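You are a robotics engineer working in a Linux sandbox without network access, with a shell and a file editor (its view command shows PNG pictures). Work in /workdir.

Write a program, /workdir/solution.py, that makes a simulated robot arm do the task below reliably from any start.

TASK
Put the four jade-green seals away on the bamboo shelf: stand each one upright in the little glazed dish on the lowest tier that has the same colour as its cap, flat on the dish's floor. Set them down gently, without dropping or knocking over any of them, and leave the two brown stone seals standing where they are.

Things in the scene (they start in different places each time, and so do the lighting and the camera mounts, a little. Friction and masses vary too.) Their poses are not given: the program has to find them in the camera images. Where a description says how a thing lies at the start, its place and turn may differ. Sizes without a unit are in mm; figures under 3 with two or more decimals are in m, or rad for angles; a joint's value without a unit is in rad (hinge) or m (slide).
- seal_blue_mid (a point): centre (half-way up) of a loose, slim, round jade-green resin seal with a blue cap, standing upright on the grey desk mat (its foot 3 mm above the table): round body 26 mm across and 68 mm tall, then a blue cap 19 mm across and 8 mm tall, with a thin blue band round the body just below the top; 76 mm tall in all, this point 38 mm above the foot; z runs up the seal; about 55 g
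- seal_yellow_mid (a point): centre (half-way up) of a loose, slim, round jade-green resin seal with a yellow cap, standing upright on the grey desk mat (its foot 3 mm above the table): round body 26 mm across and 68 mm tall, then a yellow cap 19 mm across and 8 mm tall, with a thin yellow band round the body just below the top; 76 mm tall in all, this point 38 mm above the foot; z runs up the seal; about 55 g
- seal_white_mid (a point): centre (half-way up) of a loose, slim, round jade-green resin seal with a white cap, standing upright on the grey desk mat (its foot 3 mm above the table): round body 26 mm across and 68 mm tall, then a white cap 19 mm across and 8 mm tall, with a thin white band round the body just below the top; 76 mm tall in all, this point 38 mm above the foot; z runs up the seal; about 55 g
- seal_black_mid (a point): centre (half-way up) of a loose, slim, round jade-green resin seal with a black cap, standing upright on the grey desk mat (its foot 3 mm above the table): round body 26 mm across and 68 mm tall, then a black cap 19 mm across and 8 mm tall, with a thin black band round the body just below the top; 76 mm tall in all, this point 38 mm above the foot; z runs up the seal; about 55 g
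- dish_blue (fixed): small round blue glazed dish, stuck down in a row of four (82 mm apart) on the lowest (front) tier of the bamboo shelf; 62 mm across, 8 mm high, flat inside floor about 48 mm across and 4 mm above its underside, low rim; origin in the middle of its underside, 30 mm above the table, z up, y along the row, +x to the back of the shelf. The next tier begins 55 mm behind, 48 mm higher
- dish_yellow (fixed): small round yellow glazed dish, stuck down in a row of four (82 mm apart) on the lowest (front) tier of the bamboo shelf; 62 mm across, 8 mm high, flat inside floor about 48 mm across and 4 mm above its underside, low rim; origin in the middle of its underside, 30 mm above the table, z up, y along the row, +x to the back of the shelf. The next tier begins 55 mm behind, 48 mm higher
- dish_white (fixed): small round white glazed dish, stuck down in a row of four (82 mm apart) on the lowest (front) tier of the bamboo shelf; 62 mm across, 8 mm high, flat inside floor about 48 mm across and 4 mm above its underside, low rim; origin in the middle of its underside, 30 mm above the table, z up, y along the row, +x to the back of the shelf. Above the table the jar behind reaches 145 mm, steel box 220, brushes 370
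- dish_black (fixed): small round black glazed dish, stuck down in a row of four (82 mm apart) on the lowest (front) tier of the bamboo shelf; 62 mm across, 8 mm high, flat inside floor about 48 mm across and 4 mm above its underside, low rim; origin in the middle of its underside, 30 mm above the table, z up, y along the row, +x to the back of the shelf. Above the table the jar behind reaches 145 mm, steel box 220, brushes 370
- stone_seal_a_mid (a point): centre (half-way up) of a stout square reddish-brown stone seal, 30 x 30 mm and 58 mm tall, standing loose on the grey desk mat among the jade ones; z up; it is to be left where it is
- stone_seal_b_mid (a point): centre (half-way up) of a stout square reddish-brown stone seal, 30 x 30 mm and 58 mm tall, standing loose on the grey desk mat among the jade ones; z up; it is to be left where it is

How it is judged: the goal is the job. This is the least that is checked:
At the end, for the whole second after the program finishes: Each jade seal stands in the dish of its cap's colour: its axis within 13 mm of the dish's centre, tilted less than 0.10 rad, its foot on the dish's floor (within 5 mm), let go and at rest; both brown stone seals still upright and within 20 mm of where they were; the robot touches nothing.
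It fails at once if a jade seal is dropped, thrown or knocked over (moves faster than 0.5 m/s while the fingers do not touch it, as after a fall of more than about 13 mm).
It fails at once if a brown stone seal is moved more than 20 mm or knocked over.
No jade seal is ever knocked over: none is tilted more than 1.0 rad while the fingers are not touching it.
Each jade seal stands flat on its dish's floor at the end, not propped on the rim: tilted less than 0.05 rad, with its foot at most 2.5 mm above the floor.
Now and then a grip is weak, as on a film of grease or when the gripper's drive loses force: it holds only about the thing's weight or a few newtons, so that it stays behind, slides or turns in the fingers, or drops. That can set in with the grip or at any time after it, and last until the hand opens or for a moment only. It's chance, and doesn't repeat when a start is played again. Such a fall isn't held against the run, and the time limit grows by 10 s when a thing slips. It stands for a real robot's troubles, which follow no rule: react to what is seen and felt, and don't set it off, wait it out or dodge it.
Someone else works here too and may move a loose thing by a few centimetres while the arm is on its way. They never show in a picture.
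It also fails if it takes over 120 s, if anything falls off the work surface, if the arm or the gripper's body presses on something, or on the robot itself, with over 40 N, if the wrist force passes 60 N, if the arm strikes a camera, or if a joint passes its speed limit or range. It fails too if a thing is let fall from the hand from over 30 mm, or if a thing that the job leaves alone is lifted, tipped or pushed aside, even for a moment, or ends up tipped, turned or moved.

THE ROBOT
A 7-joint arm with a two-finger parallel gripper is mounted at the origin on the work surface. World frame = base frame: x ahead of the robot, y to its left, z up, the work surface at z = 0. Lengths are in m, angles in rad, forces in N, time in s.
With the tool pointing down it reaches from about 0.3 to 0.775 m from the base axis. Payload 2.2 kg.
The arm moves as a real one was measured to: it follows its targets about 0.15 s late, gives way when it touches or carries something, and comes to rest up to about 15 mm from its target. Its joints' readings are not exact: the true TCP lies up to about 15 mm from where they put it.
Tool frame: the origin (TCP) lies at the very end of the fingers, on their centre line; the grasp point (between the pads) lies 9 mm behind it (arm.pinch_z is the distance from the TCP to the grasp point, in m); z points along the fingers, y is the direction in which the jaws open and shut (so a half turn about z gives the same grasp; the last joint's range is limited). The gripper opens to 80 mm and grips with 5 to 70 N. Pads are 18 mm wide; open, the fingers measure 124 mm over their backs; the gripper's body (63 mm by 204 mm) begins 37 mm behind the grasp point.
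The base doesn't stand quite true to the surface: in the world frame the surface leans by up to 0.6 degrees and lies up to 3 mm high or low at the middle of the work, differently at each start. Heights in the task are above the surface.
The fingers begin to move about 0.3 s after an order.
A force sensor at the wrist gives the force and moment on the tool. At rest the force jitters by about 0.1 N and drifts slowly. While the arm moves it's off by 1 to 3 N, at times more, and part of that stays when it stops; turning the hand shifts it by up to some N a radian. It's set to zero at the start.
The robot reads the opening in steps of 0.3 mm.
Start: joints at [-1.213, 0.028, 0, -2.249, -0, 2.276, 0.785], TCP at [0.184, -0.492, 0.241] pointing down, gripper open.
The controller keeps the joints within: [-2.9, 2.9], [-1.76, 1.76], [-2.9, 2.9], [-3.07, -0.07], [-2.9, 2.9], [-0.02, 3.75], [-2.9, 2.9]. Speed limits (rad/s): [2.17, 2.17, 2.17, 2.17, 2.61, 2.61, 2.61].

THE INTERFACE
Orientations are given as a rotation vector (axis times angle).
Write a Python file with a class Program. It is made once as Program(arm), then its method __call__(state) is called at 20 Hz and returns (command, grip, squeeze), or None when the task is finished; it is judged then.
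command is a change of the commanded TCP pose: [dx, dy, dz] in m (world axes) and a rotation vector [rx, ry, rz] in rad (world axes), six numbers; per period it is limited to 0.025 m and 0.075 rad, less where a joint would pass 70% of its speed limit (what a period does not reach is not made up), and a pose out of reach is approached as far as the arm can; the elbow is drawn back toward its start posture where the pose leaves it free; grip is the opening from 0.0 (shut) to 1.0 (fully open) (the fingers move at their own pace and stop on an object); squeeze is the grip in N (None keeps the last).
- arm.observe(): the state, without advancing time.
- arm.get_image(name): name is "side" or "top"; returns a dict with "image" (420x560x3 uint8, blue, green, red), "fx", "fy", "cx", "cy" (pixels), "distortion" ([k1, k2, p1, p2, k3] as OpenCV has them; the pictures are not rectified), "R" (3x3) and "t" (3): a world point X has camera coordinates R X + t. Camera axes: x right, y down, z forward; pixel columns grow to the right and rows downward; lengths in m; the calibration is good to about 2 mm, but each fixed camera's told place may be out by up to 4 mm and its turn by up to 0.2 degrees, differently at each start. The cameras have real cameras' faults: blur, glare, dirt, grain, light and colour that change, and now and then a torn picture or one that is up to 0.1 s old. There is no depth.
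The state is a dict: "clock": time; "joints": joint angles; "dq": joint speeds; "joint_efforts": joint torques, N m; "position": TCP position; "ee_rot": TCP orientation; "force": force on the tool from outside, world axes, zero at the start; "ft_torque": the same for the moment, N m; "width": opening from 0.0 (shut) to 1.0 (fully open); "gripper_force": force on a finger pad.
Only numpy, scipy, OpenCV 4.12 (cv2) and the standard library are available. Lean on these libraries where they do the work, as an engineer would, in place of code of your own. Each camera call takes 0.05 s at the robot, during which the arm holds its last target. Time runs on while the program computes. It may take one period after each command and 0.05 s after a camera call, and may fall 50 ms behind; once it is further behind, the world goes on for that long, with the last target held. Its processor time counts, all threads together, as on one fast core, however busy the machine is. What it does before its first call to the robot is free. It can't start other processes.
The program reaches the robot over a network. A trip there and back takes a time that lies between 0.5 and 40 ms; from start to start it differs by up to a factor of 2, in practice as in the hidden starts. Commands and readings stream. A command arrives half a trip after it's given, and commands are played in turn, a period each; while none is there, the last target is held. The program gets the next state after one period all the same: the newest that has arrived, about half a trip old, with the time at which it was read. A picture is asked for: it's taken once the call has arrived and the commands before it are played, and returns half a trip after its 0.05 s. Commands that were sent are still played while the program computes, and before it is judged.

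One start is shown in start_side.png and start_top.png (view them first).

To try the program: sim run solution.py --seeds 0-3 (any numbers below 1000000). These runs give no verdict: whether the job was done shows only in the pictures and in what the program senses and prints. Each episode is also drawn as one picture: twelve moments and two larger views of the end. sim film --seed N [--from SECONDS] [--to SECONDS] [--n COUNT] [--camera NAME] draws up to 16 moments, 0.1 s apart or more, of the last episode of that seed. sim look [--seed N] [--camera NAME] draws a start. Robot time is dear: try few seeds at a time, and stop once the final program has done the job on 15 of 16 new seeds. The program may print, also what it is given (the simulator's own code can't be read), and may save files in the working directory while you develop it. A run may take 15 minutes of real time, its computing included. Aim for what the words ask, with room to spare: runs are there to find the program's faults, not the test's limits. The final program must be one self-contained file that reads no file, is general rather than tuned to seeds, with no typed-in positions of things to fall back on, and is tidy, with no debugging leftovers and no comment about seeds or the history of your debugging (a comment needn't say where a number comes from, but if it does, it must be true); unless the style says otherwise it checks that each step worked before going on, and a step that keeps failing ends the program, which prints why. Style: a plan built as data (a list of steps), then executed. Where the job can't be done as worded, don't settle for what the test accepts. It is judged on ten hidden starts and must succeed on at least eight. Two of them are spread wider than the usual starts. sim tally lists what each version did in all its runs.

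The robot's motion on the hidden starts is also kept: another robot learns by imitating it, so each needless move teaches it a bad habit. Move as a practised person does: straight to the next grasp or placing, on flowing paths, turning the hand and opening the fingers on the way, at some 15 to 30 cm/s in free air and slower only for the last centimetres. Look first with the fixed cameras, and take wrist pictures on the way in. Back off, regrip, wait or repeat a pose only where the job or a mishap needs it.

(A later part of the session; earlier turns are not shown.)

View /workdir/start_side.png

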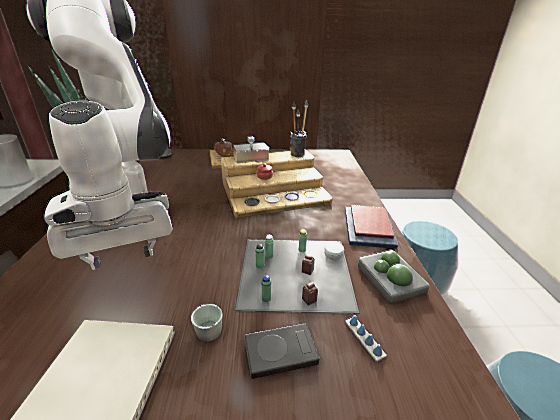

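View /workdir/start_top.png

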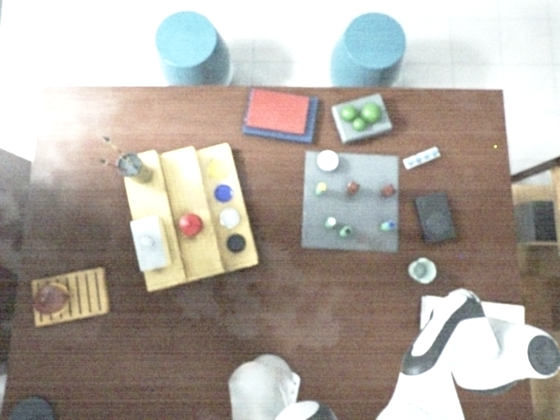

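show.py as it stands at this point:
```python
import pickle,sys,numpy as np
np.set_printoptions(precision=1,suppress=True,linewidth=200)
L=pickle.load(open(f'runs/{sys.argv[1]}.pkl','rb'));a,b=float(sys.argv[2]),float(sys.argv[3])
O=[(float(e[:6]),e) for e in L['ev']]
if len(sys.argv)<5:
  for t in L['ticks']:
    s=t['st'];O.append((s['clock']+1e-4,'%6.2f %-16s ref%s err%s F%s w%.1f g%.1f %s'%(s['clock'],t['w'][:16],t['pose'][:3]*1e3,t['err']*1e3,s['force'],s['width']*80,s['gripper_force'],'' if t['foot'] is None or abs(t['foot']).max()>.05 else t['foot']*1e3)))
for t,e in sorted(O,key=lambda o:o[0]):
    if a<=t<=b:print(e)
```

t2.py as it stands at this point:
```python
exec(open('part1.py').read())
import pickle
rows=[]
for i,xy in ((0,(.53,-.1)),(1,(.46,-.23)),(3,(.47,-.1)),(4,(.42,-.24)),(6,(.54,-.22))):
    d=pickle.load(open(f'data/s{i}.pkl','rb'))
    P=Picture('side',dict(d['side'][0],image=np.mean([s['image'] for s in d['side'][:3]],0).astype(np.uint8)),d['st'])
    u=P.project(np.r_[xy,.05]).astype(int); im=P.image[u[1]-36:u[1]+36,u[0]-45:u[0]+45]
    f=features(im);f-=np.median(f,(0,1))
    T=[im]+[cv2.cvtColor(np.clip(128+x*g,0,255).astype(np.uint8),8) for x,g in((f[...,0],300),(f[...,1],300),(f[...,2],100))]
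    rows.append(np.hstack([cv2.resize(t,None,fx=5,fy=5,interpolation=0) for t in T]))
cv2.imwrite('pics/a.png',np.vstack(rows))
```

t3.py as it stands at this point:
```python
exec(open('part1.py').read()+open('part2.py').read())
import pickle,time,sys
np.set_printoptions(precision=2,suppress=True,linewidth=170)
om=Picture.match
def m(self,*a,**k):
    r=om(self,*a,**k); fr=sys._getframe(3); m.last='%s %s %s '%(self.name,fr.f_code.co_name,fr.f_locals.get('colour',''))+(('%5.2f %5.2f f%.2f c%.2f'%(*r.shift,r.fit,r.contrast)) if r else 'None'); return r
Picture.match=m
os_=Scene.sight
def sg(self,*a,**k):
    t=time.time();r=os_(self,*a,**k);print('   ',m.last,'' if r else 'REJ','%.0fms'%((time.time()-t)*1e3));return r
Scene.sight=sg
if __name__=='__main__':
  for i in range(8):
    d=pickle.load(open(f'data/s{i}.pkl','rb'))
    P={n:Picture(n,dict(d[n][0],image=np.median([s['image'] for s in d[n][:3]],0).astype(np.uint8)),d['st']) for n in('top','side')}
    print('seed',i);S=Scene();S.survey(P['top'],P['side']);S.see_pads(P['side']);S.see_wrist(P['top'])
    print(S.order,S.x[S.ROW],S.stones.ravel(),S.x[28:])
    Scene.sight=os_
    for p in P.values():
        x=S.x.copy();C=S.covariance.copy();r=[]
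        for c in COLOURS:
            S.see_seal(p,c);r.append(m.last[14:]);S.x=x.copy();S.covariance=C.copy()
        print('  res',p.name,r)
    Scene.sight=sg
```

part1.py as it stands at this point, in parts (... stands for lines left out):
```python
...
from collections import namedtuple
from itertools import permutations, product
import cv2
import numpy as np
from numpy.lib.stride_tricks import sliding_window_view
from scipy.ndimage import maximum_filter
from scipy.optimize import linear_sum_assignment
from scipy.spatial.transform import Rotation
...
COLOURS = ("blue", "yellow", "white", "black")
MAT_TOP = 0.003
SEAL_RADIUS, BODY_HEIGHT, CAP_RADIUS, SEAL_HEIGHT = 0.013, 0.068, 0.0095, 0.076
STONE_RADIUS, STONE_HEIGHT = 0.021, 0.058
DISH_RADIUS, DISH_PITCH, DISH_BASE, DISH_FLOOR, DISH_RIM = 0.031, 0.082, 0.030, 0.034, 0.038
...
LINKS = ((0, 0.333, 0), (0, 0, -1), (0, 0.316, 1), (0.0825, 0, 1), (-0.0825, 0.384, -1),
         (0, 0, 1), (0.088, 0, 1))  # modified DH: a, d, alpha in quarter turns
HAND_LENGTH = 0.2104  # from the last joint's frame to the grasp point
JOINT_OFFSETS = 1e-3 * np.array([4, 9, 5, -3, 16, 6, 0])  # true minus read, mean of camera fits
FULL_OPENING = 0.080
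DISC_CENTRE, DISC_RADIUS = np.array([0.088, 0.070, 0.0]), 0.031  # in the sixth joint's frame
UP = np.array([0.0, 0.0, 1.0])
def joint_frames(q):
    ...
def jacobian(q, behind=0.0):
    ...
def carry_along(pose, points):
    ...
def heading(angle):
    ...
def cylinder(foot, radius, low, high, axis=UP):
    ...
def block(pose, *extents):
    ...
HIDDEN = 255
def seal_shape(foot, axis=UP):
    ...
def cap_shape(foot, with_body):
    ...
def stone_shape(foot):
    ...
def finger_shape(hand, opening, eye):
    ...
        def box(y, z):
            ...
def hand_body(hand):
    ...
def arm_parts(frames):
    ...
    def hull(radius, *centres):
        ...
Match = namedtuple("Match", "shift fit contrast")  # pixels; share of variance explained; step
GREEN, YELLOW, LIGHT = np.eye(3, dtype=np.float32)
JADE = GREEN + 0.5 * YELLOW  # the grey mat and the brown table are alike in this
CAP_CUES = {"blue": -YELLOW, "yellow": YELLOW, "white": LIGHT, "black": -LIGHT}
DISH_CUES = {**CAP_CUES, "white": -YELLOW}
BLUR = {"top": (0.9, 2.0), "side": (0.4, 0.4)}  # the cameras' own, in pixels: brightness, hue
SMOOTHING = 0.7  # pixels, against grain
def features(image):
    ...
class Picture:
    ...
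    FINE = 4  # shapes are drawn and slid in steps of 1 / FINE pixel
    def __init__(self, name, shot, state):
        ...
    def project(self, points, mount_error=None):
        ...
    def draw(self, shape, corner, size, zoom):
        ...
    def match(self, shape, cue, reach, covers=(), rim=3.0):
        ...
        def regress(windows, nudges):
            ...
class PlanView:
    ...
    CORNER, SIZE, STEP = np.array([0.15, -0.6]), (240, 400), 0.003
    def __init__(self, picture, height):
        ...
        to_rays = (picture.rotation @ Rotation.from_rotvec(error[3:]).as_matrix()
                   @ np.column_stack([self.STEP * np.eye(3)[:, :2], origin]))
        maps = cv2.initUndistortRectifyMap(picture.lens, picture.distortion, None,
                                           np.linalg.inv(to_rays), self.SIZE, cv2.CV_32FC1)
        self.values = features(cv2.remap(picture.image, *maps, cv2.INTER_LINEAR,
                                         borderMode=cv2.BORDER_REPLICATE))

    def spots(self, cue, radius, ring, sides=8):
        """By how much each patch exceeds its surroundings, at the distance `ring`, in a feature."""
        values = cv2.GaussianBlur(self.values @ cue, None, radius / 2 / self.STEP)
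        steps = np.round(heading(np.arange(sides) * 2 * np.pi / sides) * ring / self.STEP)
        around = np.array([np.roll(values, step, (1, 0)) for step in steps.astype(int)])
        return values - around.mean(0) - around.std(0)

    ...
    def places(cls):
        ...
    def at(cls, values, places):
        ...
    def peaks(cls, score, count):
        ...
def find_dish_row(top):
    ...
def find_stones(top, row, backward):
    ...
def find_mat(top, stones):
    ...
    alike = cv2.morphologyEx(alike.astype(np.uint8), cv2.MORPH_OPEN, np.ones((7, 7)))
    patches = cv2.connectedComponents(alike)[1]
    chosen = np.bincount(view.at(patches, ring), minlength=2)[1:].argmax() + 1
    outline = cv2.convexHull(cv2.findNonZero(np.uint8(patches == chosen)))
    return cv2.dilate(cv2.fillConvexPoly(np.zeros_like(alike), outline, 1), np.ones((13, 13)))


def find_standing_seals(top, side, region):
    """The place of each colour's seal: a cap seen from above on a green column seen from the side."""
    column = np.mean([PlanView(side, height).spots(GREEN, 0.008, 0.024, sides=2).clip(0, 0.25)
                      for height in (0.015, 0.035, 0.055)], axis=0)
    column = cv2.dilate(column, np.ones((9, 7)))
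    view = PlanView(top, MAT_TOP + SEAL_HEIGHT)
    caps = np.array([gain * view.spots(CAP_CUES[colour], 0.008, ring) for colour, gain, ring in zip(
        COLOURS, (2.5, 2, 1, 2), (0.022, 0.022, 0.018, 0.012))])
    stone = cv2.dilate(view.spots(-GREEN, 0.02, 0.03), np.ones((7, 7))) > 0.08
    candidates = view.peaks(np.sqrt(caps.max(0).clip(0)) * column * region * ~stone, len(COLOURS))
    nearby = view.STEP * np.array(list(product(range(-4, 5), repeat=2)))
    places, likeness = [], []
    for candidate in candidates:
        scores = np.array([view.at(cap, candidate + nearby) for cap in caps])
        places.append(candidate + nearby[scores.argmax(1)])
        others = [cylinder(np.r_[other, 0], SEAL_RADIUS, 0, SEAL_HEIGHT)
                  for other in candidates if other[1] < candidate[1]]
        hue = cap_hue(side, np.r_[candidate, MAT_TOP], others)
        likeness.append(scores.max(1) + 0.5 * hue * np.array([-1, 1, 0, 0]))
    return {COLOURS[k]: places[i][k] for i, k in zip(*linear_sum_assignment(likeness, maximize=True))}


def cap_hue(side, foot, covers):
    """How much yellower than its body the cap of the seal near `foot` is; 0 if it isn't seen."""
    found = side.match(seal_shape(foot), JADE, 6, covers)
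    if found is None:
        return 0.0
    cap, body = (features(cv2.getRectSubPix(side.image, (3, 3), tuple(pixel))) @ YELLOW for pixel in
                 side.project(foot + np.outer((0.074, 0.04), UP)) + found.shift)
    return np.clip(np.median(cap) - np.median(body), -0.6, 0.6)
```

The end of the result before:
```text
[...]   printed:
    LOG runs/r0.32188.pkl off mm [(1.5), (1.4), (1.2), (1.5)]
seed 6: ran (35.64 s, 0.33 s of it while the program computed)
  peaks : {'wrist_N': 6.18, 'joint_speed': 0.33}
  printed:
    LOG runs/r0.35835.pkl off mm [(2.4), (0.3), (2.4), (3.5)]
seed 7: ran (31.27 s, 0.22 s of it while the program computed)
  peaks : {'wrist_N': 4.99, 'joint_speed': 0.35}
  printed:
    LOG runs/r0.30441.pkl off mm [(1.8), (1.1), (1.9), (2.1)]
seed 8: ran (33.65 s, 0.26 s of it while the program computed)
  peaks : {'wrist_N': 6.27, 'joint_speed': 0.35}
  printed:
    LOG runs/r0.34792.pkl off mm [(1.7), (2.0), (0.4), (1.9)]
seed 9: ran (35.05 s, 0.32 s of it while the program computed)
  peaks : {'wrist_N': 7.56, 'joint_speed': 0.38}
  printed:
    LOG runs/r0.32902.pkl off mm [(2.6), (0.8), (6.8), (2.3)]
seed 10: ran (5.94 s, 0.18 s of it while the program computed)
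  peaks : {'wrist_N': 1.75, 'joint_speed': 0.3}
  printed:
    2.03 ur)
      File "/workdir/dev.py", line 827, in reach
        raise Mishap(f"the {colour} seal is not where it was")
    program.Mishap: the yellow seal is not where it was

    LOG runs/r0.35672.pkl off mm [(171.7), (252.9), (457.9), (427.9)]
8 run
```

```bash
cd /workdir; python3 show.py 9 0 40 e; python3 show.py 4 12 20 e;  python3 show.py 10 1 20 e
cat > pv.py <<'E'
import pickle,sys,cv2,numpy as np
T=[]
for a in sys.argv[1:]:
    s,t,n=a.split(':');L=pickle.load(open(f'runs/{s}.pkl','rb'))
    p=min([p for p in L['pics'] if p[0]==n],key=lambda p:abs(p[1]['clock']-float(t)))
    im=p[2][150:330,190:390] if n=='side' else p[2][90:333,160:430]
    im=cv2.resize(im,(640,576),interpolation=cv2.INTER_CUBIC);cv2.putText(im,'%s %.2f'%(s,p[1]['clock']),(5,25),0,.8,(0,255,255),2);T.append(im)
while len(T)%3:T.append(T[0]*0)
cv2.imwrite('pics/a.png',np.vstack([np.hstack(T[k:k+3]) for k in range(0,len(T),3)]))
E
python3 pv.py 4:0:side 4:18.3:side 4:18.3:top 10:0:side 10:2:side 10:2:top 9:40:side 9:40:top 9:14:side
```

View /workdir/pics/a.png

```text
  0.18 top see_dish blue -1.12  0.62 f0.91 c0.67 20ms
  0.18 top see_dish white None REJ 8ms
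  0.18 top see_dish black  1.12 -0.12 f0.79 c0.39 12ms
  0.18 top see_dish yellow  3.38 -0.38 f0.30 c0.05 REJ 8ms
  0.18 top see_seal blue  0.12  0.12 f0.94 c0.34 16ms
  0.18 top see_seal yellow  0.62  1.38 f0.95 c0.25 7ms
  0.18 top see_seal white -0.12 -4.38 f0.86 c0.26 12ms
  0.18 top see_seal black -0.88  0.38 f0.86 c0.36 12ms
  0.37 side see_seal black -1.38 -0.62 f0.89 c0.28 20ms
  0.37 side see_seal white -1.62  0.62 f0.90 c0.23 18ms
  0.37 side see_seal blue  0.12 -0.38 f0.87 c0.32 20ms
  0.37 side see_seal yellow  1.12 -0.12 f0.91 c0.33 20ms
  0.37 side see_dish blue -0.88  0.12 f0.88 c0.97 8ms
  0.37 side see_dish yellow -0.88  0.62 f0.81 c0.19 8ms
  0.37 side see_dish white -0.88 -0.38 f0.77 c0.19 8ms
  0.37 side see_dish black  0.38  0.88 f0.48 c0.47 REJ 12ms
  0.37 side see_pads   1.12  0.88 f0.62 c0.51 309ms
  1.94 top see_wrist   0.38  0.12 f0.86 c0.55 11ms
  2.00 side see_pads  -0.12 -0.12 f0.58 c0.77 36ms
  2.00 side see_seal black  0.12 -0.12 f0.88 c0.27 20ms
  3.07 top see_wrist  -0.38 -0.38 f0.86 c0.44 8ms
  6.33 top see_wrist   0.38 -1.88 f0.46 c0.27 REJ 12ms
  6.40 side see_held   0.12 -1.38 f0.91 c0.40 20ms
  7.47 side see_held   0.12  0.12 f0.82 c0.32 16ms
 10.58 top see_wrist   0.12 -0.12 f0.86 c0.60 12ms
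 10.58 top see_seal black  1.62 -0.88 f0.58 c0.27 8ms
 10.64 side see_pads  -0.62 -0.38 f0.62 c1.13 20ms
 10.64 side see_seal white -0.38  0.62 f0.91 c0.21 24ms
 11.71 top see_wrist   0.12  0.12 f0.89 c0.60 11ms
 15.22 top see_wrist   1.12 -1.62 f0.29 c0.15 REJ 10ms
 15.29 side see_held  -0.38 -0.88 f0.89 c0.41 16ms
 16.31 side see_held   0.12 -0.88 f0.69 c0.23 12ms
 19.77 top see_wrist   0.12 -0.38 f0.89 c0.52 12ms
 19.77 top see_seal black  0.62 -0.38 f0.62 c0.24 8ms
 19.77 top see_seal white None REJ 8ms
 19.83 side see_pads   0.12  0.62 f0.55 c0.83 24ms
 19.83 side see_seal blue -0.12 -0.12 f0.84 c0.28 16ms
 20.90 top see_wrist   0.12 -0.12 f0.90 c0.59 12ms
 23.56 top see_wrist   0.12 -0.62 f0.48 c0.32 REJ 8ms
 23.62 side see_held   0.12 -1.12 f0.76 c0.39 12ms
 24.58 side see_held   0.38  0.88 f0.83 c0.30 16ms
 27.00 top see_wrist  -0.62 -0.62 f0.89 c0.58 8ms
 27.00 top see_seal blue None REJ 8ms
 27.00 top see_seal black  0.38 -0.12 f0.58 c0.25 8ms
 27.00 top see_seal white None REJ 8ms
 27.06 side see_pads  -0.12  0.12 f0.78 c1.06 32ms
 27.06 side see_seal yellow  0.38 -0.12 f0.90 c0.27 16ms
 28.12 top see_wrist   0.38 -0.12 f0.91 c0.59 8ms
 30.83 top see_wrist   0.88 -0.88 f0.33 c0.17 REJ 16ms
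 30.90 side see_held   0.12 -0.38 f0.89 c0.38 16ms
 31.91 side see_held  -0.12 -0.12 f0.86 c0.34 11ms
 33.62 top see_seal blue None REJ 4ms
 33.62 top see_seal yellow None REJ 12ms
 33.62 top see_seal white None REJ 12ms
 33.62 top see_seal black None REJ 8ms
 33.68 side see_seal blue  0.12 -0.12 f0.79 c0.35 20ms
 33.68 side see_seal yellow -0.62  0.62 f0.72 c0.23 16ms
 33.68 side see_seal white  0.12 -0.38 f0.80 c0.20 16ms
 33.68 side see_seal black -0.12 -0.12 f0.86 c0.24 16ms
 14.21 top see_wrist  -0.38  0.12 f0.82 c0.84 11ms
 14.28 side see_held  -0.12  0.12 f0.70 c0.45 12ms
 15.34 side see_held  -0.12 -0.38 f0.70 c0.33 16ms
 18.40 top see_wrist  -0.88 -0.62 f0.88 c0.76 8ms
 18.47 side see_pads  -0.12 -0.62 f0.77 c1.10 16ms
 18.47 side see_seal blue  1.12 -0.38 f0.27 c0.24 REJ 12ms
  2.10 top see_wrist   1.12  1.12 f0.86 c0.68 12ms
  2.16 side see_pads  -0.62  0.12 f0.49 c0.36 16ms
  2.16 side see_seal yellow  0.38 -0.88 f0.79 c0.08 REJ 12ms
```

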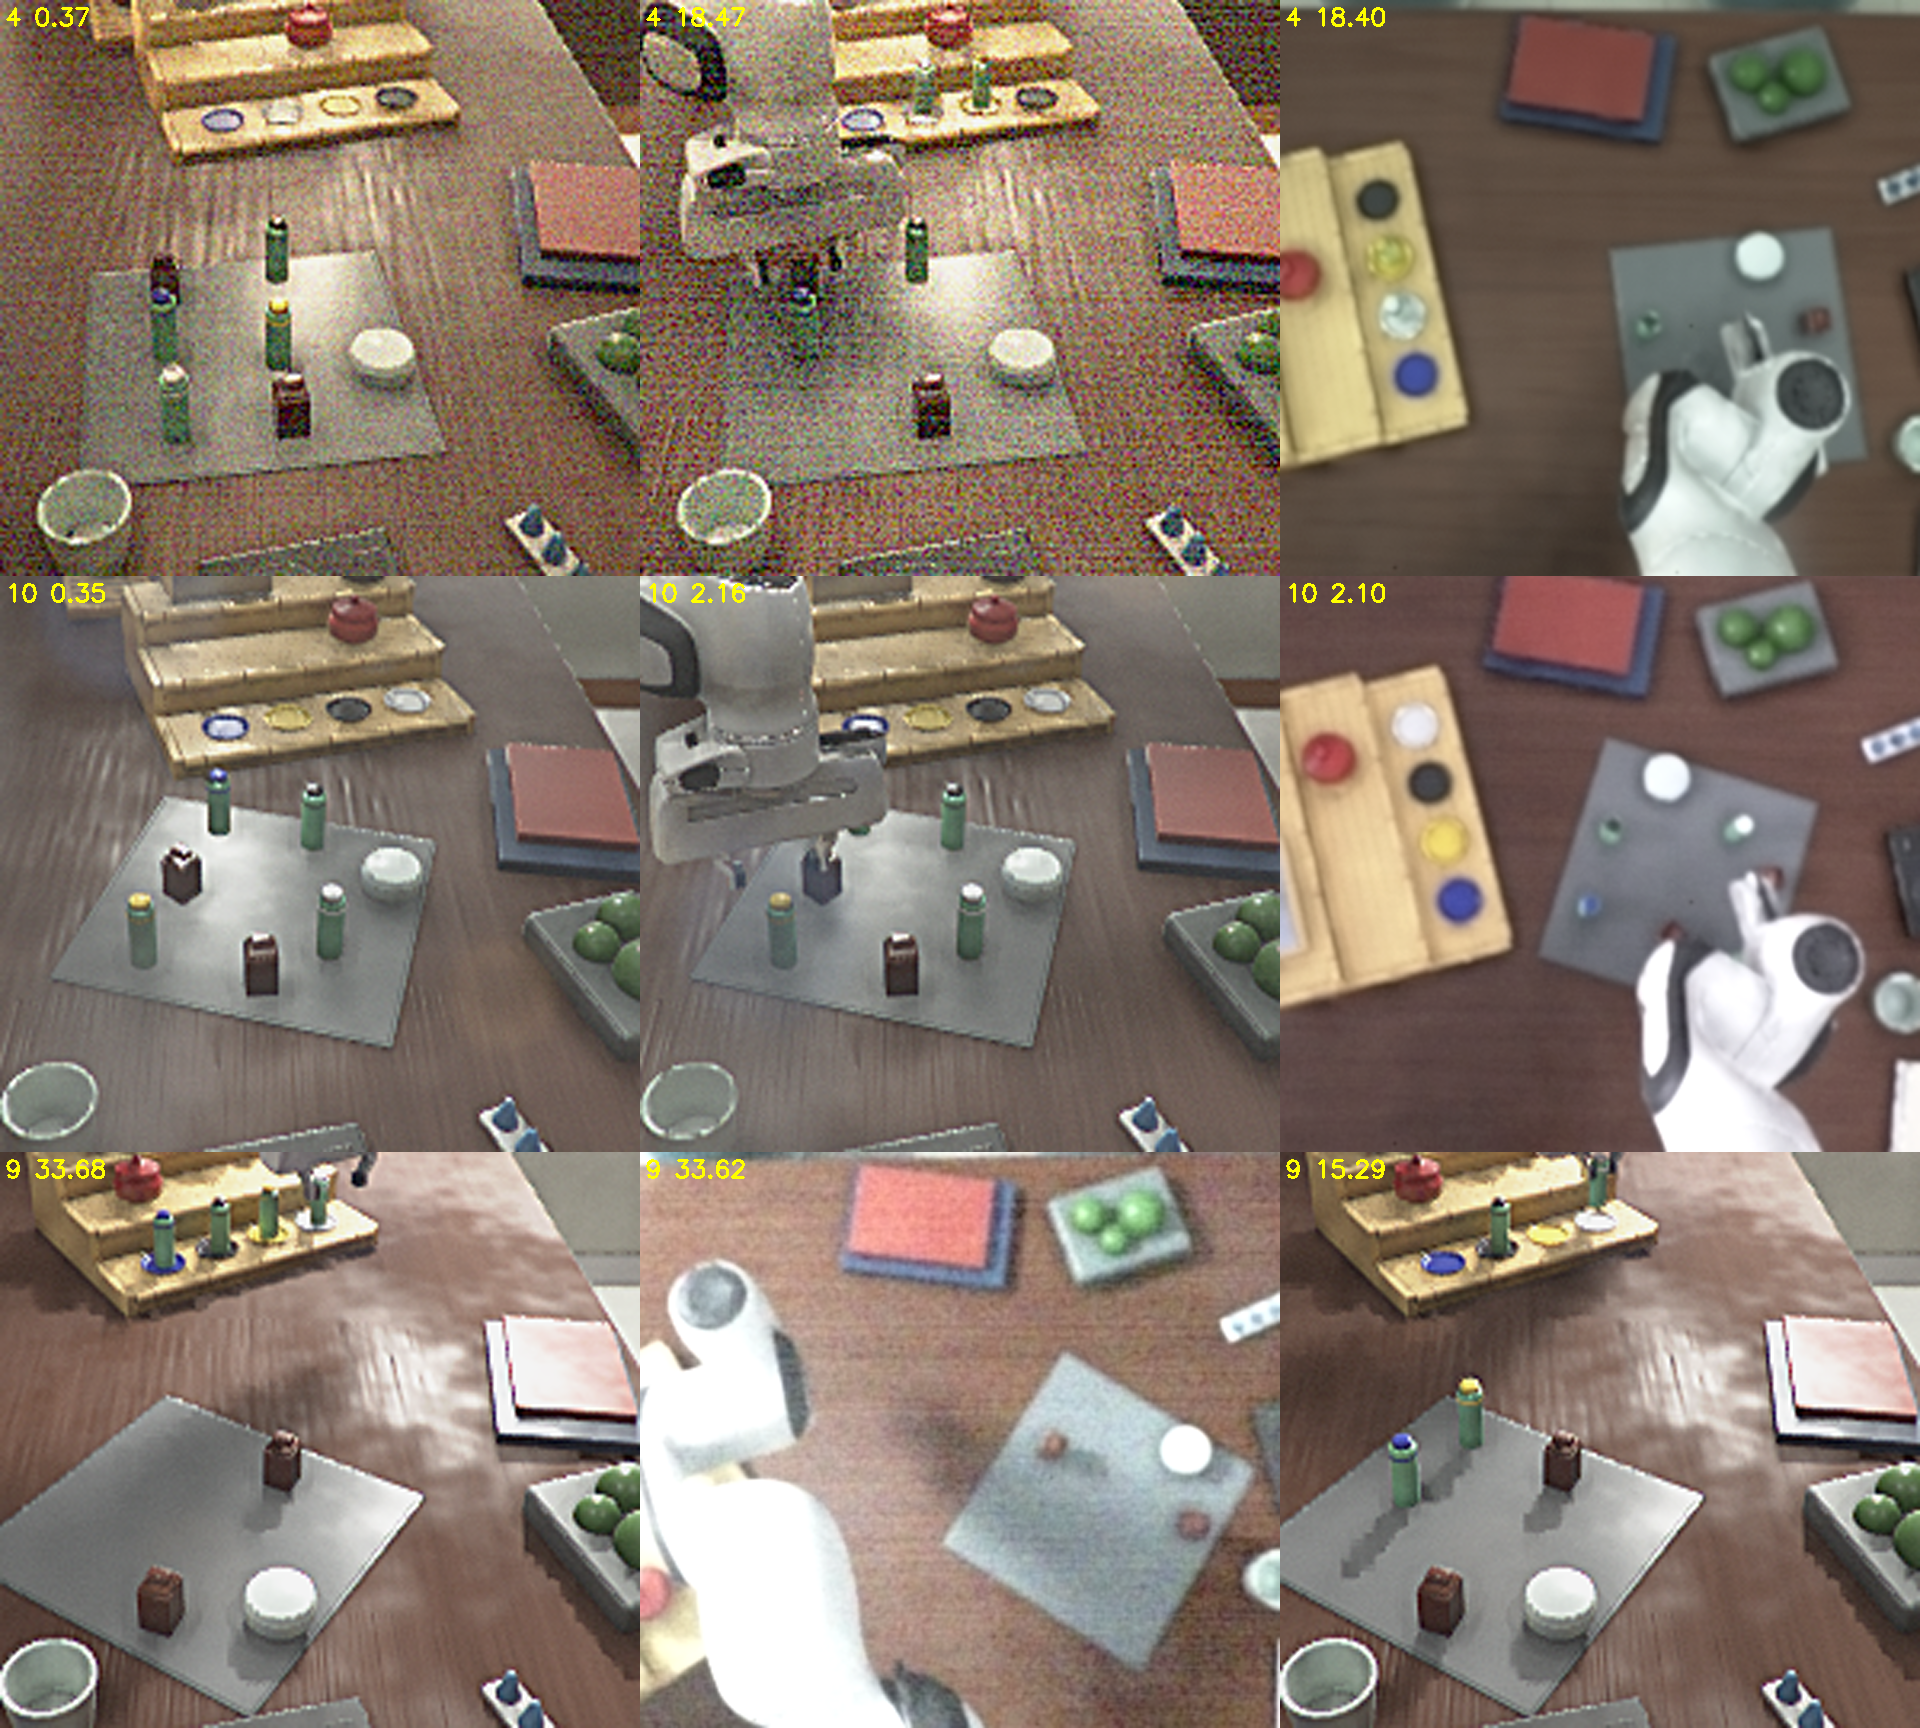

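```bash
cd /workdir; cat > t8.py <<'E'
exec(open('t3.py').read().split("if __name__")[0])
Scene.sight=os_;Picture.match=om
T=[]
for i in (9,11,18,5,20,22,12,6):
    d=pickle.load(open(f'data/s{i}.pkl','rb'))
    top,side=[Picture(n,dict(d[n][0],image=np.median([s['image'] for s in d[n][:3]],0).astype(np.uint8)),d['st']) for n in('top','side')]
    S=Scene();S.survey(top,side);pl=find_standing_seals(top,side,find_mat(top,S.stones))
    r=[]
    for c in COLOURS:
        u=top.project(np.r_[pl[c],.079]);o=u.astype(int)-12;im=cv2.resize(top.image[o[1]:o[1]+24,o[0]:o[0]+24],None,fx=10,fy=10,interpolation=2)
        for v,col in((u,(0,0,255)),(top.project(S.foot(S.x,c)+.076*UP),(255,0,255))): cv2.circle(im,tuple(((v-o+.5)*10).astype(int)),3 if col[0]==0 else 32,col,2 if col[0]==0 else 1)
        r.append(im)
    T.append(np.vstack(r))
cv2.imwrite('pics/a.png',np.hstack(T))
E
python3 t8.py; for s in 1 2 3 5 6 7 8 9; do python3 show.py $s 0 50 | awk '/let_go/ && !f {print; f=1} /reach/ {f=0}' | sed 's/ref.*F/F/' | tr '\n' ' '; echo; done; for s in 1 2 3 5 6 7 8; do python3 show.py $s 1 50 e| grep -E "held|top see_seal"|awk '{printf "%s %s %s %s| ",$3,$4,$5,$6}'|sed s/see_//g;echo; done
```

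View /workdir/pics/a.png

```text
  7.31 let_go           F[-4.  -2.  13.7] w24.8 g24.9 [ 1.1 -1.9 -0.7]  16.14 let_go           F[-3.7 -0.6 11.8] w24.8 g24.9 [-0.9 -0.   0. ]  25.03 let_go           F[-2.7 -0.2 10.6] w24.8 g24.9 [-0.1  0.  -0.1]  32.12 let_go           F[-0.6 -0.2  3.7] w24.8 g25.0 [1.3 0.3 0.2] 
  7.93 let_go           F[-1.2 -0.4  4. ] w24.8 g25.0 [-0.5 -0.5  1.4]  14.70 let_go           F[-2.2 -1.5 13.1] w25.1 g24.9 [ 0.2 -0.1  2.9]  20.98 let_go           F[-0.2 -0.3  3. ] w25.1 g25.0 [0.2 0.8 0. ]  26.70 let_go           F[-1.5 -0.9  5.5] w25.1 g24.9 [-0.9 -0.4  0.9] 
  7.83 let_go           F[-1.  -0.4  6.7] w25.1 g24.9 [ 1.3 -0.1  3.2]  15.47 let_go           F[-5.5 -1.8 18.6] w25.1 g24.8 [ 0.   0.  -0.8]  22.37 let_go           F[-0.4  0.   1.4] w25.1 g24.9 [-0.3  0.5  1. ]  28.70 let_go           F[-0.5  0.1  2.8] w25.1 g24.9 [0.4 0.3 0.4] 
  6.95 let_go           F[-3.6 -1.6 11.2] w24.8 g25.0 [-0.5  0.5  2.3]  14.58 let_go           F[-3.9 -1.1 11.9] w24.8 g25.0 [ 0.5  0.4 -0.3]  20.98 let_go           F[ 0.2 -0.6  2.2] w25.1 g25.0 [2.1 1.  5.6]  27.27 let_go           F[-2.2 -0.9  4.8] w24.8 g24.9 [0.  1.  1.4] 
  7.60 let_go           F[-4.  -0.4 11.6] w25.1 g24.9 [-0.9  0.4  3.1]  16.73 let_go           F[-0.5 -0.4  3.6] w25.1 g25.0 [0.9 0.9 2.1]  24.49 let_go           F[-4.1 -1.6 15.6] w25.1 g24.9 [-0.3  0.5  1.3]  32.31 let_go           F[-0.7 -0.1  1.7] w25.1 g18.3 [-0.4  0.3  0.4] 
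  7.04 let_go           F[-3.8 -0.4 10.7] w25.1 g24.9 [-0.3 -0.3  2.5]  14.95 let_go           F[ 0.4 -0.1  1.1] w25.1 g25.0 [0.4 0.5 2.6]  22.27 let_go           F[-5.3 -1.3 14.7] w25.1 g24.9 [-0.4  0.6  1. ]  28.09 let_go           F[-3.  -0.9  8.3] w24.8 g25.0 [-0.5  0.1  0.7] 
  8.12 let_go           F[-2.3 -2.   9.2] w24.8 g25.0 [ 1.2 -2.3 -1.9]  16.20 let_go           F[0.8 0.6 2. ] w24.8 g25.0 [ 0.7  1.  -0.8]  23.62 let_go           F[0.  0.1 2. ] w24.8 g25.0 [ 1.1  0.3 -0.9]  30.40 let_go           F[-0.6 -0.1  3.6] w24.8 g25.0 [ 1.1  0.5 -0.8] 
  7.30 let_go           F[-5.2 -3.8 20.8] w25.1 g24.9 [ 0.6 -2.  -0.3]  16.14 let_go           F[-1.3  0.   2.1] w25.1 g25.0 [-1.   1.2  0.4]  24.43 let_go           F[-0.9 -0.3  3.9] w25.1 g25.0 [0.3 0.6 0.9]  31.75 let_go           F[-1.7  0.3 11.1] w25.1 g24.9 [-0.5  0.5  0.2] 
held 0.38 -1.62 f0.82| held 0.38 -0.62 f0.84| seal yellow None REJ| held 0.38 -0.62 f0.85| held 0.12 0.38 f0.85| seal yellow None REJ| seal black -0.38 0.88| held 0.12 -1.12 f0.88| held 0.38 0.62 f0.85| seal blue None REJ| seal yellow None REJ| seal black -0.12 0.12| held 0.38 -0.12 f0.82| held -0.12 0.12 f0.84| seal blue None REJ| seal yellow None REJ| seal white None REJ| seal black -0.12 0.12| 
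held 0.38 -0.38 f0.92| held -0.12 -0.88 f0.89| seal blue None REJ| held -0.12 0.12 f0.89| held 0.12 -0.12 f0.89| seal blue None REJ| seal black 0.88 0.12| held 0.12 -0.62 f0.89| held 0.12 -0.38 f0.87| seal blue None REJ| seal white -1.88 -0.88| seal black -0.12 -0.38| held 0.12 0.12 f0.92| held -0.12 -0.12 f0.89| seal blue 0.88 0.38| seal yellow None REJ| seal white None REJ| seal black 0.12 0.12| 
held 0.12 0.38 f0.81| held -0.38 2.88 f0.83| seal blue None REJ| held 0.12 0.62 f0.85| held 0.12 0.88 f0.85| seal blue None REJ| seal black -0.38 -1.12| held -0.12 0.38 f0.90| held -0.12 0.12 f0.84| seal blue None REJ| seal black -0.12 -0.88| seal white None REJ| held -0.12 0.38 f0.91| held -0.12 0.12 f0.89| seal blue None REJ| seal yellow None REJ| seal white None REJ| seal black None REJ| 
held 0.12 -1.38 f0.84| held None REJ 12ms| seal blue None REJ| held 0.12 -0.88 f0.88| held -0.12 -0.62 f0.80| seal blue None REJ| seal yellow None REJ| held -0.12 -1.12 f0.82| held -0.62 -0.62 f0.74| seal blue None REJ| seal yellow None REJ| seal white 0.12 -1.12| held -0.38 -0.12 f0.87| held 0.38 0.12 f0.83| seal blue None REJ| seal yellow None REJ| seal white None REJ| seal black None REJ| 
held -0.12 -0.88 f0.85| held -0.12 1.62 f0.80| seal blue 4.12 -3.62| held 0.12 -0.12 f0.88| held -0.38 -1.12 f0.83| seal blue None REJ| seal white -0.88 0.88| held -0.38 -0.38 f0.92| held -0.12 1.88 f0.87| seal blue None REJ| seal black -0.12 -1.12| seal white -0.38 0.38| held -0.12 0.12 f0.94| held -0.12 -0.38 f0.90| seal blue None REJ| seal yellow None REJ| seal white None REJ| seal black None REJ| 
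held 0.12 -0.12 f0.94| held -0.12 0.12 f0.96| seal yellow None REJ| held -0.12 -0.38 f0.89| held -0.38 0.38 f0.89| seal blue -0.12 -0.12| seal yellow None REJ| held -0.12 0.12 f0.91| held -0.38 -0.62 f0.90| seal blue -0.38 0.38| seal black -0.12 -0.62| seal yellow None REJ| held 0.12 -0.38 f0.91| held 0.12 -0.12 f0.86| seal blue -0.38 -0.12| seal yellow None REJ| seal white None REJ| seal black None REJ| 
held 0.38 -0.38 f0.92| held -0.12 -0.38 f0.93| seal yellow -0.12 0.12| held -0.12 -0.88 f0.85| held 0.12 0.12 f0.81| seal blue None REJ| seal yellow 0.38 0.12| held -0.38 -0.38 f0.87| held -0.12 1.38 f0.86| seal blue -0.12 -0.12| seal yellow -0.12 0.12| seal black -0.12 -0.38| held -0.38 -0.38 f0.93| held -0.12 0.88 f0.87| seal blue None REJ| seal yellow None REJ| seal white None REJ| seal black None REJ|
```

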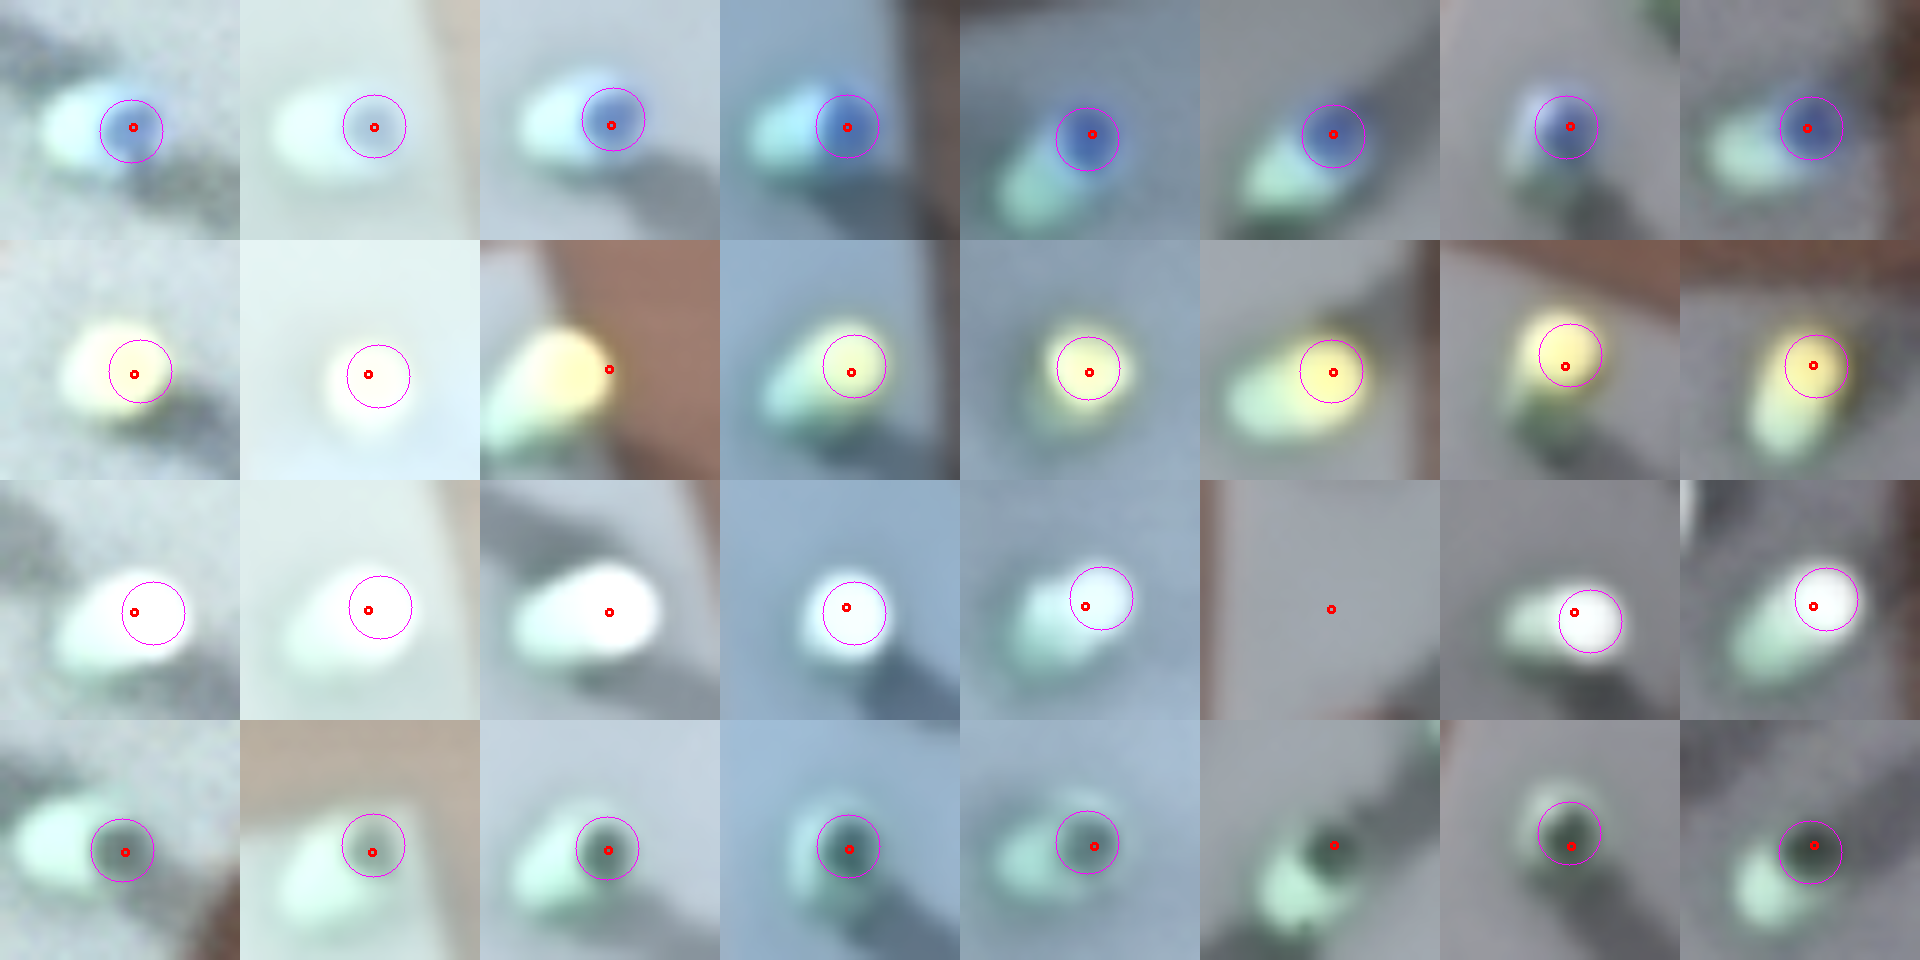

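```bash
cd /workdir; python3 show.py 5 20.3 21.5 | cut -c1-170;  python3 show.py 6 32.0 32.6 | cut -c1-170
python3 - <<'E'
s=open('part1.py').read()
s=s.replace('''    def spots(self, cue, radius, ring, sides=8):
        """By how much each patch exceeds its surroundings, at the distance `ring`, in a feature."""''','''    def spots(self, cue, radius, ring, sides=8, strict=1.0):
        """By how much each patch exceeds its surroundings, at the distance `ring`, in a feature.

        The larger `strict`, the more this must hold on all sides.
        """''').replace("- around.std(0)","- strict * around.std(0)")
i=s.index('def find_standing_seals')
s=s[:i]+'''def find_standing_seals(top, side, region):
    """The place of each colour's seal: a cap seen from above on a green column seen from the side."""
    column = np.mean([PlanView(side, height).spots(JADE, 0.008, 0.024, sides=2, strict=0).clip(0, 0.2)
                      for height in (0.015, 0.035, 0.055)], axis=0)
    column = cv2.dilate(column, np.ones((9, 7)))
    view = PlanView(top, MAT_TOP + SEAL_HEIGHT)
    caps = np.array([gain * view.spots(CAP_CUES[colour], 0.008, ring, strict=0.7) for colour, gain, ring
                     in zip(COLOURS, (2.5, 2, 1, 2), (0.022, 0.022, 0.018, 0.012))])
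    green = cv2.dilate(view.spots(GREEN, 0.012, 0.028, strict=0), np.ones((5, 5)))
    stone = cv2.dilate(view.spots(-GREEN, 0.02, 0.03), np.ones((7, 7))) > 0.08
    caps[COLOURS.index("black")] *= (green / 0.05).clip(0, 1)  # a shadow has no green round it
    strength = np.sqrt(caps.max(0).clip(0)) * column * region * ~stone
    candidates = view.peaks(strength, len(COLOURS))
    nearby = view.STEP * np.array(list(product(range(-4, 5), repeat=2)))
    places, likeness = [], []
    for candidate in candidates:
        scores = np.array([view.at(cap, candidate + nearby) for cap in caps])
        places.append(candidate + nearby[scores.argmax(1)])
        others = [cylinder(np.r_[other, 0], SEAL_RADIUS, 0, SEAL_HEIGHT)
                  for other in candidates if other[1] < candidate[1]]
        hue = cap_hue(side, np.r_[candidate, MAT_TOP], others)
        likeness.append(scores.max(1) + hue * np.array([-1, 1, 0, 0]))
    if DEBUG: DEBUG.append((view.at(strength,view.peaks(strength,5)),np.array(likeness)))
    return {COLOURS[k]: places[i][k] for i, k in zip(*linear_sum_assignment(likeness, maximize=True))}
DEBUG=[]

def cap_hue(side, foot, covers):
    """How much yellower than its body the cap of the seal near `foot` is; 0 if it isn't seen."""
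    found = side.match(seal_shape(foot), JADE, 7, covers)
    if found is None:
        return 0.0
    cap, body = (features(cv2.getRectSubPix(side.image, (5, 5), tuple(pixel))) @ YELLOW for pixel in
                 side.project(foot + np.outer((0.072, 0.04), UP)) + found.shift)
    return np.clip(np.mean(cap[1:, 1:4]) - np.mean(body[:, 1:4]), -0.6, 0.6)
'''
open('part1.py','w').write(s)
E
cat > t9.py <<'E'
exec(open('t3.py').read().split("if __name__")[0])
Scene.sight=os_;Picture.match=om;DEBUG.append(0)
def one(i):
    rng=np.random.default_rng(i)
    d=pickle.load(open(f'data/s{i}.pkl','rb'));R=[];ratio=[];mg=[];ok=[]
    for k in range(5):
        top,side=[Picture(n,dict(d[n][0],t=d[n][0]['t']+(k>0)*rng.normal(0,.002,3),image=np.median([s['image'] for s in d[n][:3]],0).astype(np.uint8) if k<3 else d[n][k-3]['image']),d['st']) for n in('top','side')]
        S=Scene();S.survey(top,side);R.append(np.r_[S.x[28:],S.dish(S.x,'white')[:2],S.dish(S.x,'yellow')[:2],S.dish(S.x,'black')[:2]]);st,l=DEBUG[-1];ratio.append(st[4]/st[3])
        v=sorted(sum(l[k][p[k]] for k in range(4)) for p in permutations(range(4)));mg.append(v[-1]-v[-2])
        ok.append(''.join('.ts+'[S.see_seal(top,c)+2*S.see_seal(side,c)] for c in COLOURS))
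    return '%d spread %.0f ratio %.2f margin %.2f %s'%(i,np.ptp(R,axis=0).max()*1e3,max(ratio),min(mg),ok)
from multiprocessing import Pool
print('\n'.join(Pool(4).map(one,range(32))))
E
OMP_NUM_THREADS=1 python3 t9.py
```

```text
 20.33 side see_held  -0.12 -1.12 f0.82 c0.39 16ms
 20.33 set_down/arrive  ref[676.6 229.2 114.8] err[ 0.  -1.   2.6  1.4 -5.8  1.6] F[ 0.1 -0.4 -0.7] w24.8 g25.0 [-0.6  1.4 25.3]
 20.38 set_down/arrive  ref[676.7 229.1 113. ] err[ 0.  -1.   2.5  1.4 -5.8  1.6] F[ 0.  -0.2 -0.6] w24.8 g25.0 [-0.6  1.4 25.2]
 20.43 set_down/arrive  ref[676.7 229.1 110.3] err[ 0.  -1.   2.3  1.4 -5.8  1.6] F[-0.  -0.3 -0.8] w24.8 g25.0 [-0.6  1.4 25.2]
 20.48 set_down/arrive  ref[676.7 229.  107.1] err[ 0.1 -1.   1.   1.4 -6.   1.6] F[0.1 0.1 0.3] w24.8 g25.0 [-0.7  1.4 25. ]
 20.53 set_down/arrive  ref[676.8 228.9 103.8] err[ 0.  -1.1 -0.2  0.9 -4.9  1.6] F[-0.  -0.3  0.4] w24.8 g25.0 [-0.5  1.4 23.7]
 20.58 set_down/arrive  ref[676.8 228.9 100.6] err[-0.2 -1.3 -0.7 -0.  -2.8  1.7] F[0.2 0.  0.3] w24.8 g25.0 [-0.1  1.6 21.1]
 20.63 set_down/arrive  ref[676.9 228.8  97.8] err[-0.4 -1.4 -0.3 -0.8 -0.9  1.8] F[-0.   0.2 -0.6] w24.8 g25.0 [ 0.2  1.7 17.4]
 20.68 set_down/arrive  ref[676.9 228.8  95.6] err[-0.6 -1.3  0.5 -1.4  0.7  2.1] F[-0.1 -0.5 -1. ] w25.1 g10.5 [ 0.6  1.5 13.4]
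 20.73 set_down/arrive  ref[676.9 228.7  94.4] err[-0.8 -1.2  1.4 -1.8  2.1  2.6] F[-0.  -0.7 -1.3] w25.4 g5.0 [0.9 1.3 9.6]
 20.78 set_down/arrive  ref[676.9 228.7  93.7] err[-1.  -1.   2.2 -2.   3.2  2.9] F[ 0.1 -0.4 -1.7] w25.1 g25.0 [1.2 1.1 6.5]
 20.83 set_down/arrive  ref[676.9 228.7  92.9] err[-1.7 -0.9  1.6 -2.7  6.1  3.1] F[ 0.3 -0.7  0.2] w25.1 g25.0 [2.  1.  5.7]
 20.88 set_down/until   ref[676.9 228.7  91.9] err[-1.8 -0.8  0.8 -2.8  6.8  3.2] F[ 0.2 -0.6  0. ] w25.1 g25.0 [2.2 1.  5.7]
 20.93 set_down/until   ref[676.9 228.7  90.9] err[-1.8 -0.8  0.  -2.8  6.7  3.1] F[ 0.2 -0.3  1.4] w25.1 g25.0 [2.2 1.  5.7]
 20.98 let_go           ref[676.9 228.7  93. ] err[-1.8 -0.8 -0.9 -2.7  6.6  2.8] F[ 0.2 -0.6  2.2] w25.1 g25.0 [2.1 1.  5.6]
 21.03 let_go           ref[676.9 228.7  93. ] err[-1.8 -0.8 -1.8 -2.7  6.5  2.5] F[ 0.1 -0.8  3.7] w25.1 g25.0 [2.1 0.9 5.5]
 21.15 side see_held  -0.62 -0.62 f0.74 c0.26 27ms
 21.15 let_go/until     ref[676.9 228.7  93. ] err[-1.9 -1.1 -0.2 -3.1  6.9  2.4] F[-0.2 -0.8  3.5] w25.1 g25.0 
 21.20 let_go/until     ref[676.9 228.7  93. ] err[-1.9 -1.  -0.2 -3.1  6.9  2.4] F[-0.1 -0.8  3.5] w25.1 g25.0 
 21.25 let_go/until     ref[676.9 228.7  93. ] err[-1.9 -1.1 -0.2 -3.1  6.9  2.4] F[-0.1 -0.7  3.5] w25.1 g25.0 
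 21.30 let_go/until     ref[676.9 228.7  93. ] err[-1.9 -1.  -0.2 -3.   6.9  2.4] F[-0.1 -0.5  3.4] w25.1 g25.0 
 21.35 let_go/until     ref[676.9 228.7  93. ] err[-1.9 -1.  -0.1 -3.   6.9  2.5] F[ 0.  0. -0.] w27.0 g0.0 
 21.40 let_go/until     ref[676.9 228.7  93. ] err[-1.8 -1.   0.1 -2.9  6.5  2.5] F[ 0.4 -0.   0.1] w31.2 g0.0 
 21.45 let_go/until     ref[676.9 228.7  93. ] err[-1.8 -0.9  0.2 -2.9  6.4  2.5] F[ 0.1 -0.2 -0.1] w35.9 g0.0 
 32.01 set_down/until   ref[611.  340.4  93.3] err[-0.7 -0.4  1.3 -3.   4.3  1.4] F[-0.1  0.3 -0.9] w25.1 g18.3 [0.9 0.6 5.1]
 32.06 set_down/until   ref[611.  340.4  92.3] err[-0.5 -0.5  1.  -2.7  3.7  1.1] F[ 0.   0.4 -0.5] w25.1 g18.3 [0.7 0.7 4.7]
 32.11 set_down/until   ref[611.  340.4  91.2] err[-0.2 -0.5  0.6 -2.3  3.   1. ] F[-0.   0.2 -0.1] w25.1 g18.3 [0.4 0.7 4.1]
 32.16 set_down/until   ref[611.  340.4  90. ] err[ 0.  -0.4  0.4 -1.8  2.   1. ] F[ 0.1  0.3 -0.6] w25.1 g18.3 [0.1 0.5 3.3]
 32.21 set_down/until   ref[611.  340.4  88.8] err[ 0.3 -0.3  0.2 -1.3  0.8  1. ] F[-0.4  0.2 -0.7] w25.1 g18.3 [-0.2  0.4  2.4]
 32.26 set_down/until   ref[611.  340.4  87.6] err[ 0.4 -0.2  0.2 -0.7 -0.3  1. ] F[-0.2 -0.2 -0.6] w25.1 g18.3 [-0.5  0.3  1.3]
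 32.31 let_go           ref[611.  340.4  89.2] err[ 0.3 -0.3 -0.2 -0.5 -0.9  1.1] F[-0.7 -0.1  1.7] w25.1 g18.3 [-0.4  0.3  0.4]
 32.36 let_go           ref[611.  340.4  89.2] err[-0.  -0.4 -0.9 -0.6 -0.7  1.2] F[-0.6 -0.1  2.1] w25.1 g18.3 [ 0.   0.4 -0. ]
 32.48 let_go/until     ref[611.  340.4  89.2] err[-0.5 -0.4  0.9 -1.   0.6  1.5] F[ 0.   0.1 -0.3] w25.1 g18.3 
 32.48 side see_held  -0.12 -0.38 f0.90 c0.38 16ms
 32.52 let_go/until     ref[611.  340.4  89.2] err[-0.5 -0.4  0.9 -1.   0.6  1.5] F[-0.1  0.1 -0.2] w25.1 g18.3 
 32.58 let_go/until     ref[611.  340.4  89.2] err[-0.5 -0.5  0.9 -1.   0.6  1.4] F[-0.   0.1 -0.2] w25.1 g18.3 
0 spread 7 ratio 0.47 margin 0.74 ['++++', '++++', '++++', '++++', '++++']
1 spread 5 ratio 0.41 margin 0.63 ['++++', '++++', '++++', '++++', '++++']
2 spread 5 ratio 0.31 margin 0.73 ['++++', '++++', '++++', '++++', '++++']
3 spread 7 ratio 0.20 margin 0.58 ['++t+', '++t+', '++t+', '++t+', '++t+']
4 spread 4 ratio 0.32 margin 0.80 ['++++', '++++', '++++', '++++', '++++']
5 spread 6 ratio 0.37 margin 0.59 ['++++', '++t+', '++t+', '++t+', '++++']
6 spread 7 ratio 0.29 margin 0.61 ['++++', '++++', '++++', '++++', '++++']
7 spread 5 ratio 0.24 margin 0.71 ['++++', '++++', '++++', '++++', '++++']
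8 spread 4 ratio 0.20 margin 0.58 ['++++', '++++', '++++', '++++', '++++']
9 spread 18 ratio 0.63 margin 0.11 ['++++', '++++', '++.+', '++.+', '++++']
10 spread 5 ratio 0.25 margin 0.61 ['++++', '++++', '++++', '+t++', '++++']
11 spread 240 ratio 0.70 margin 0.04 ['++++', '++++', '++++', '.+..', '++++']
12 spread 5 ratio 0.45 margin 0.62 ['++++', '++++', '++++', '++++', '++++']
13 spread 6 ratio 0.48 margin 0.67 ['++++', '++++', '++++', '++++', '++++']
14 spread 7 ratio 0.26 margin 0.86 ['++++', '++++', '++++', '++++', '++++']
15 spread 9 ratio 0.45 margin 0.74 ['++++', '++++', '+.++', '++++', '++++']
16 spread 5 ratio 0.28 margin 0.75 ['++++', '++++', '++++', '++++', '++++']
17 spread 5 ratio 0.40 margin 0.50 ['++++', '++++', '++++', '++++', '++++']
18 spread 21 ratio 0.26 margin 0.16 ['+s++', '+s.+', '+s++', '+s++', '+s++']
19 spread 4 ratio 0.42 margin 0.67 ['++++', '++++', '++++', '++++', '++++']
20 spread 7 ratio 0.36 margin 0.49 ['++++', '++++', '++++', '++++', '++++']
21 spread 5 ratio 0.36 margin 0.49 ['++++', '++++', '++++', '++++', '++++']
22 spread 12 ratio 0.90 margin 0.01 ['++t.', '++tt', '++tt', '++tt', '++tt']
23 spread 5 ratio 0.24 margin 0.70 ['++++', '++++', '++++', '++++', '++++']
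24 spread 5 ratio 0.82 margin 0.75 ['++++', '++++', '++++', '++++', '++++']
25 spread 4 ratio 0.29 margin 0.63 ['++++', '++++', '++++', '++++', '++++']
26 spread 7 ratio 0.46 margin 0.77 ['++++', '++++', '++++', '++++', '++++']
27 spread 15 ratio 0.78 margin 0.88 ['++++', '++++', '+.++', '++++', '++++']
28 spread 5 ratio 0.14 margin 0.93 ['++++', '++++', '++++', '++++', '++++']
29 spread 5 ratio 0.15 margin 0.72 ['++++', '++++', '++++', '++++', '++++']
30 spread 4 ratio 0.38 margin 0.74 ['++++', '++++', '++++', '++++', '++++']
31 spread 185 ratio 0.91 margin 0.00 ['++++', '++++', '++++', 't+.t', '++++']
```

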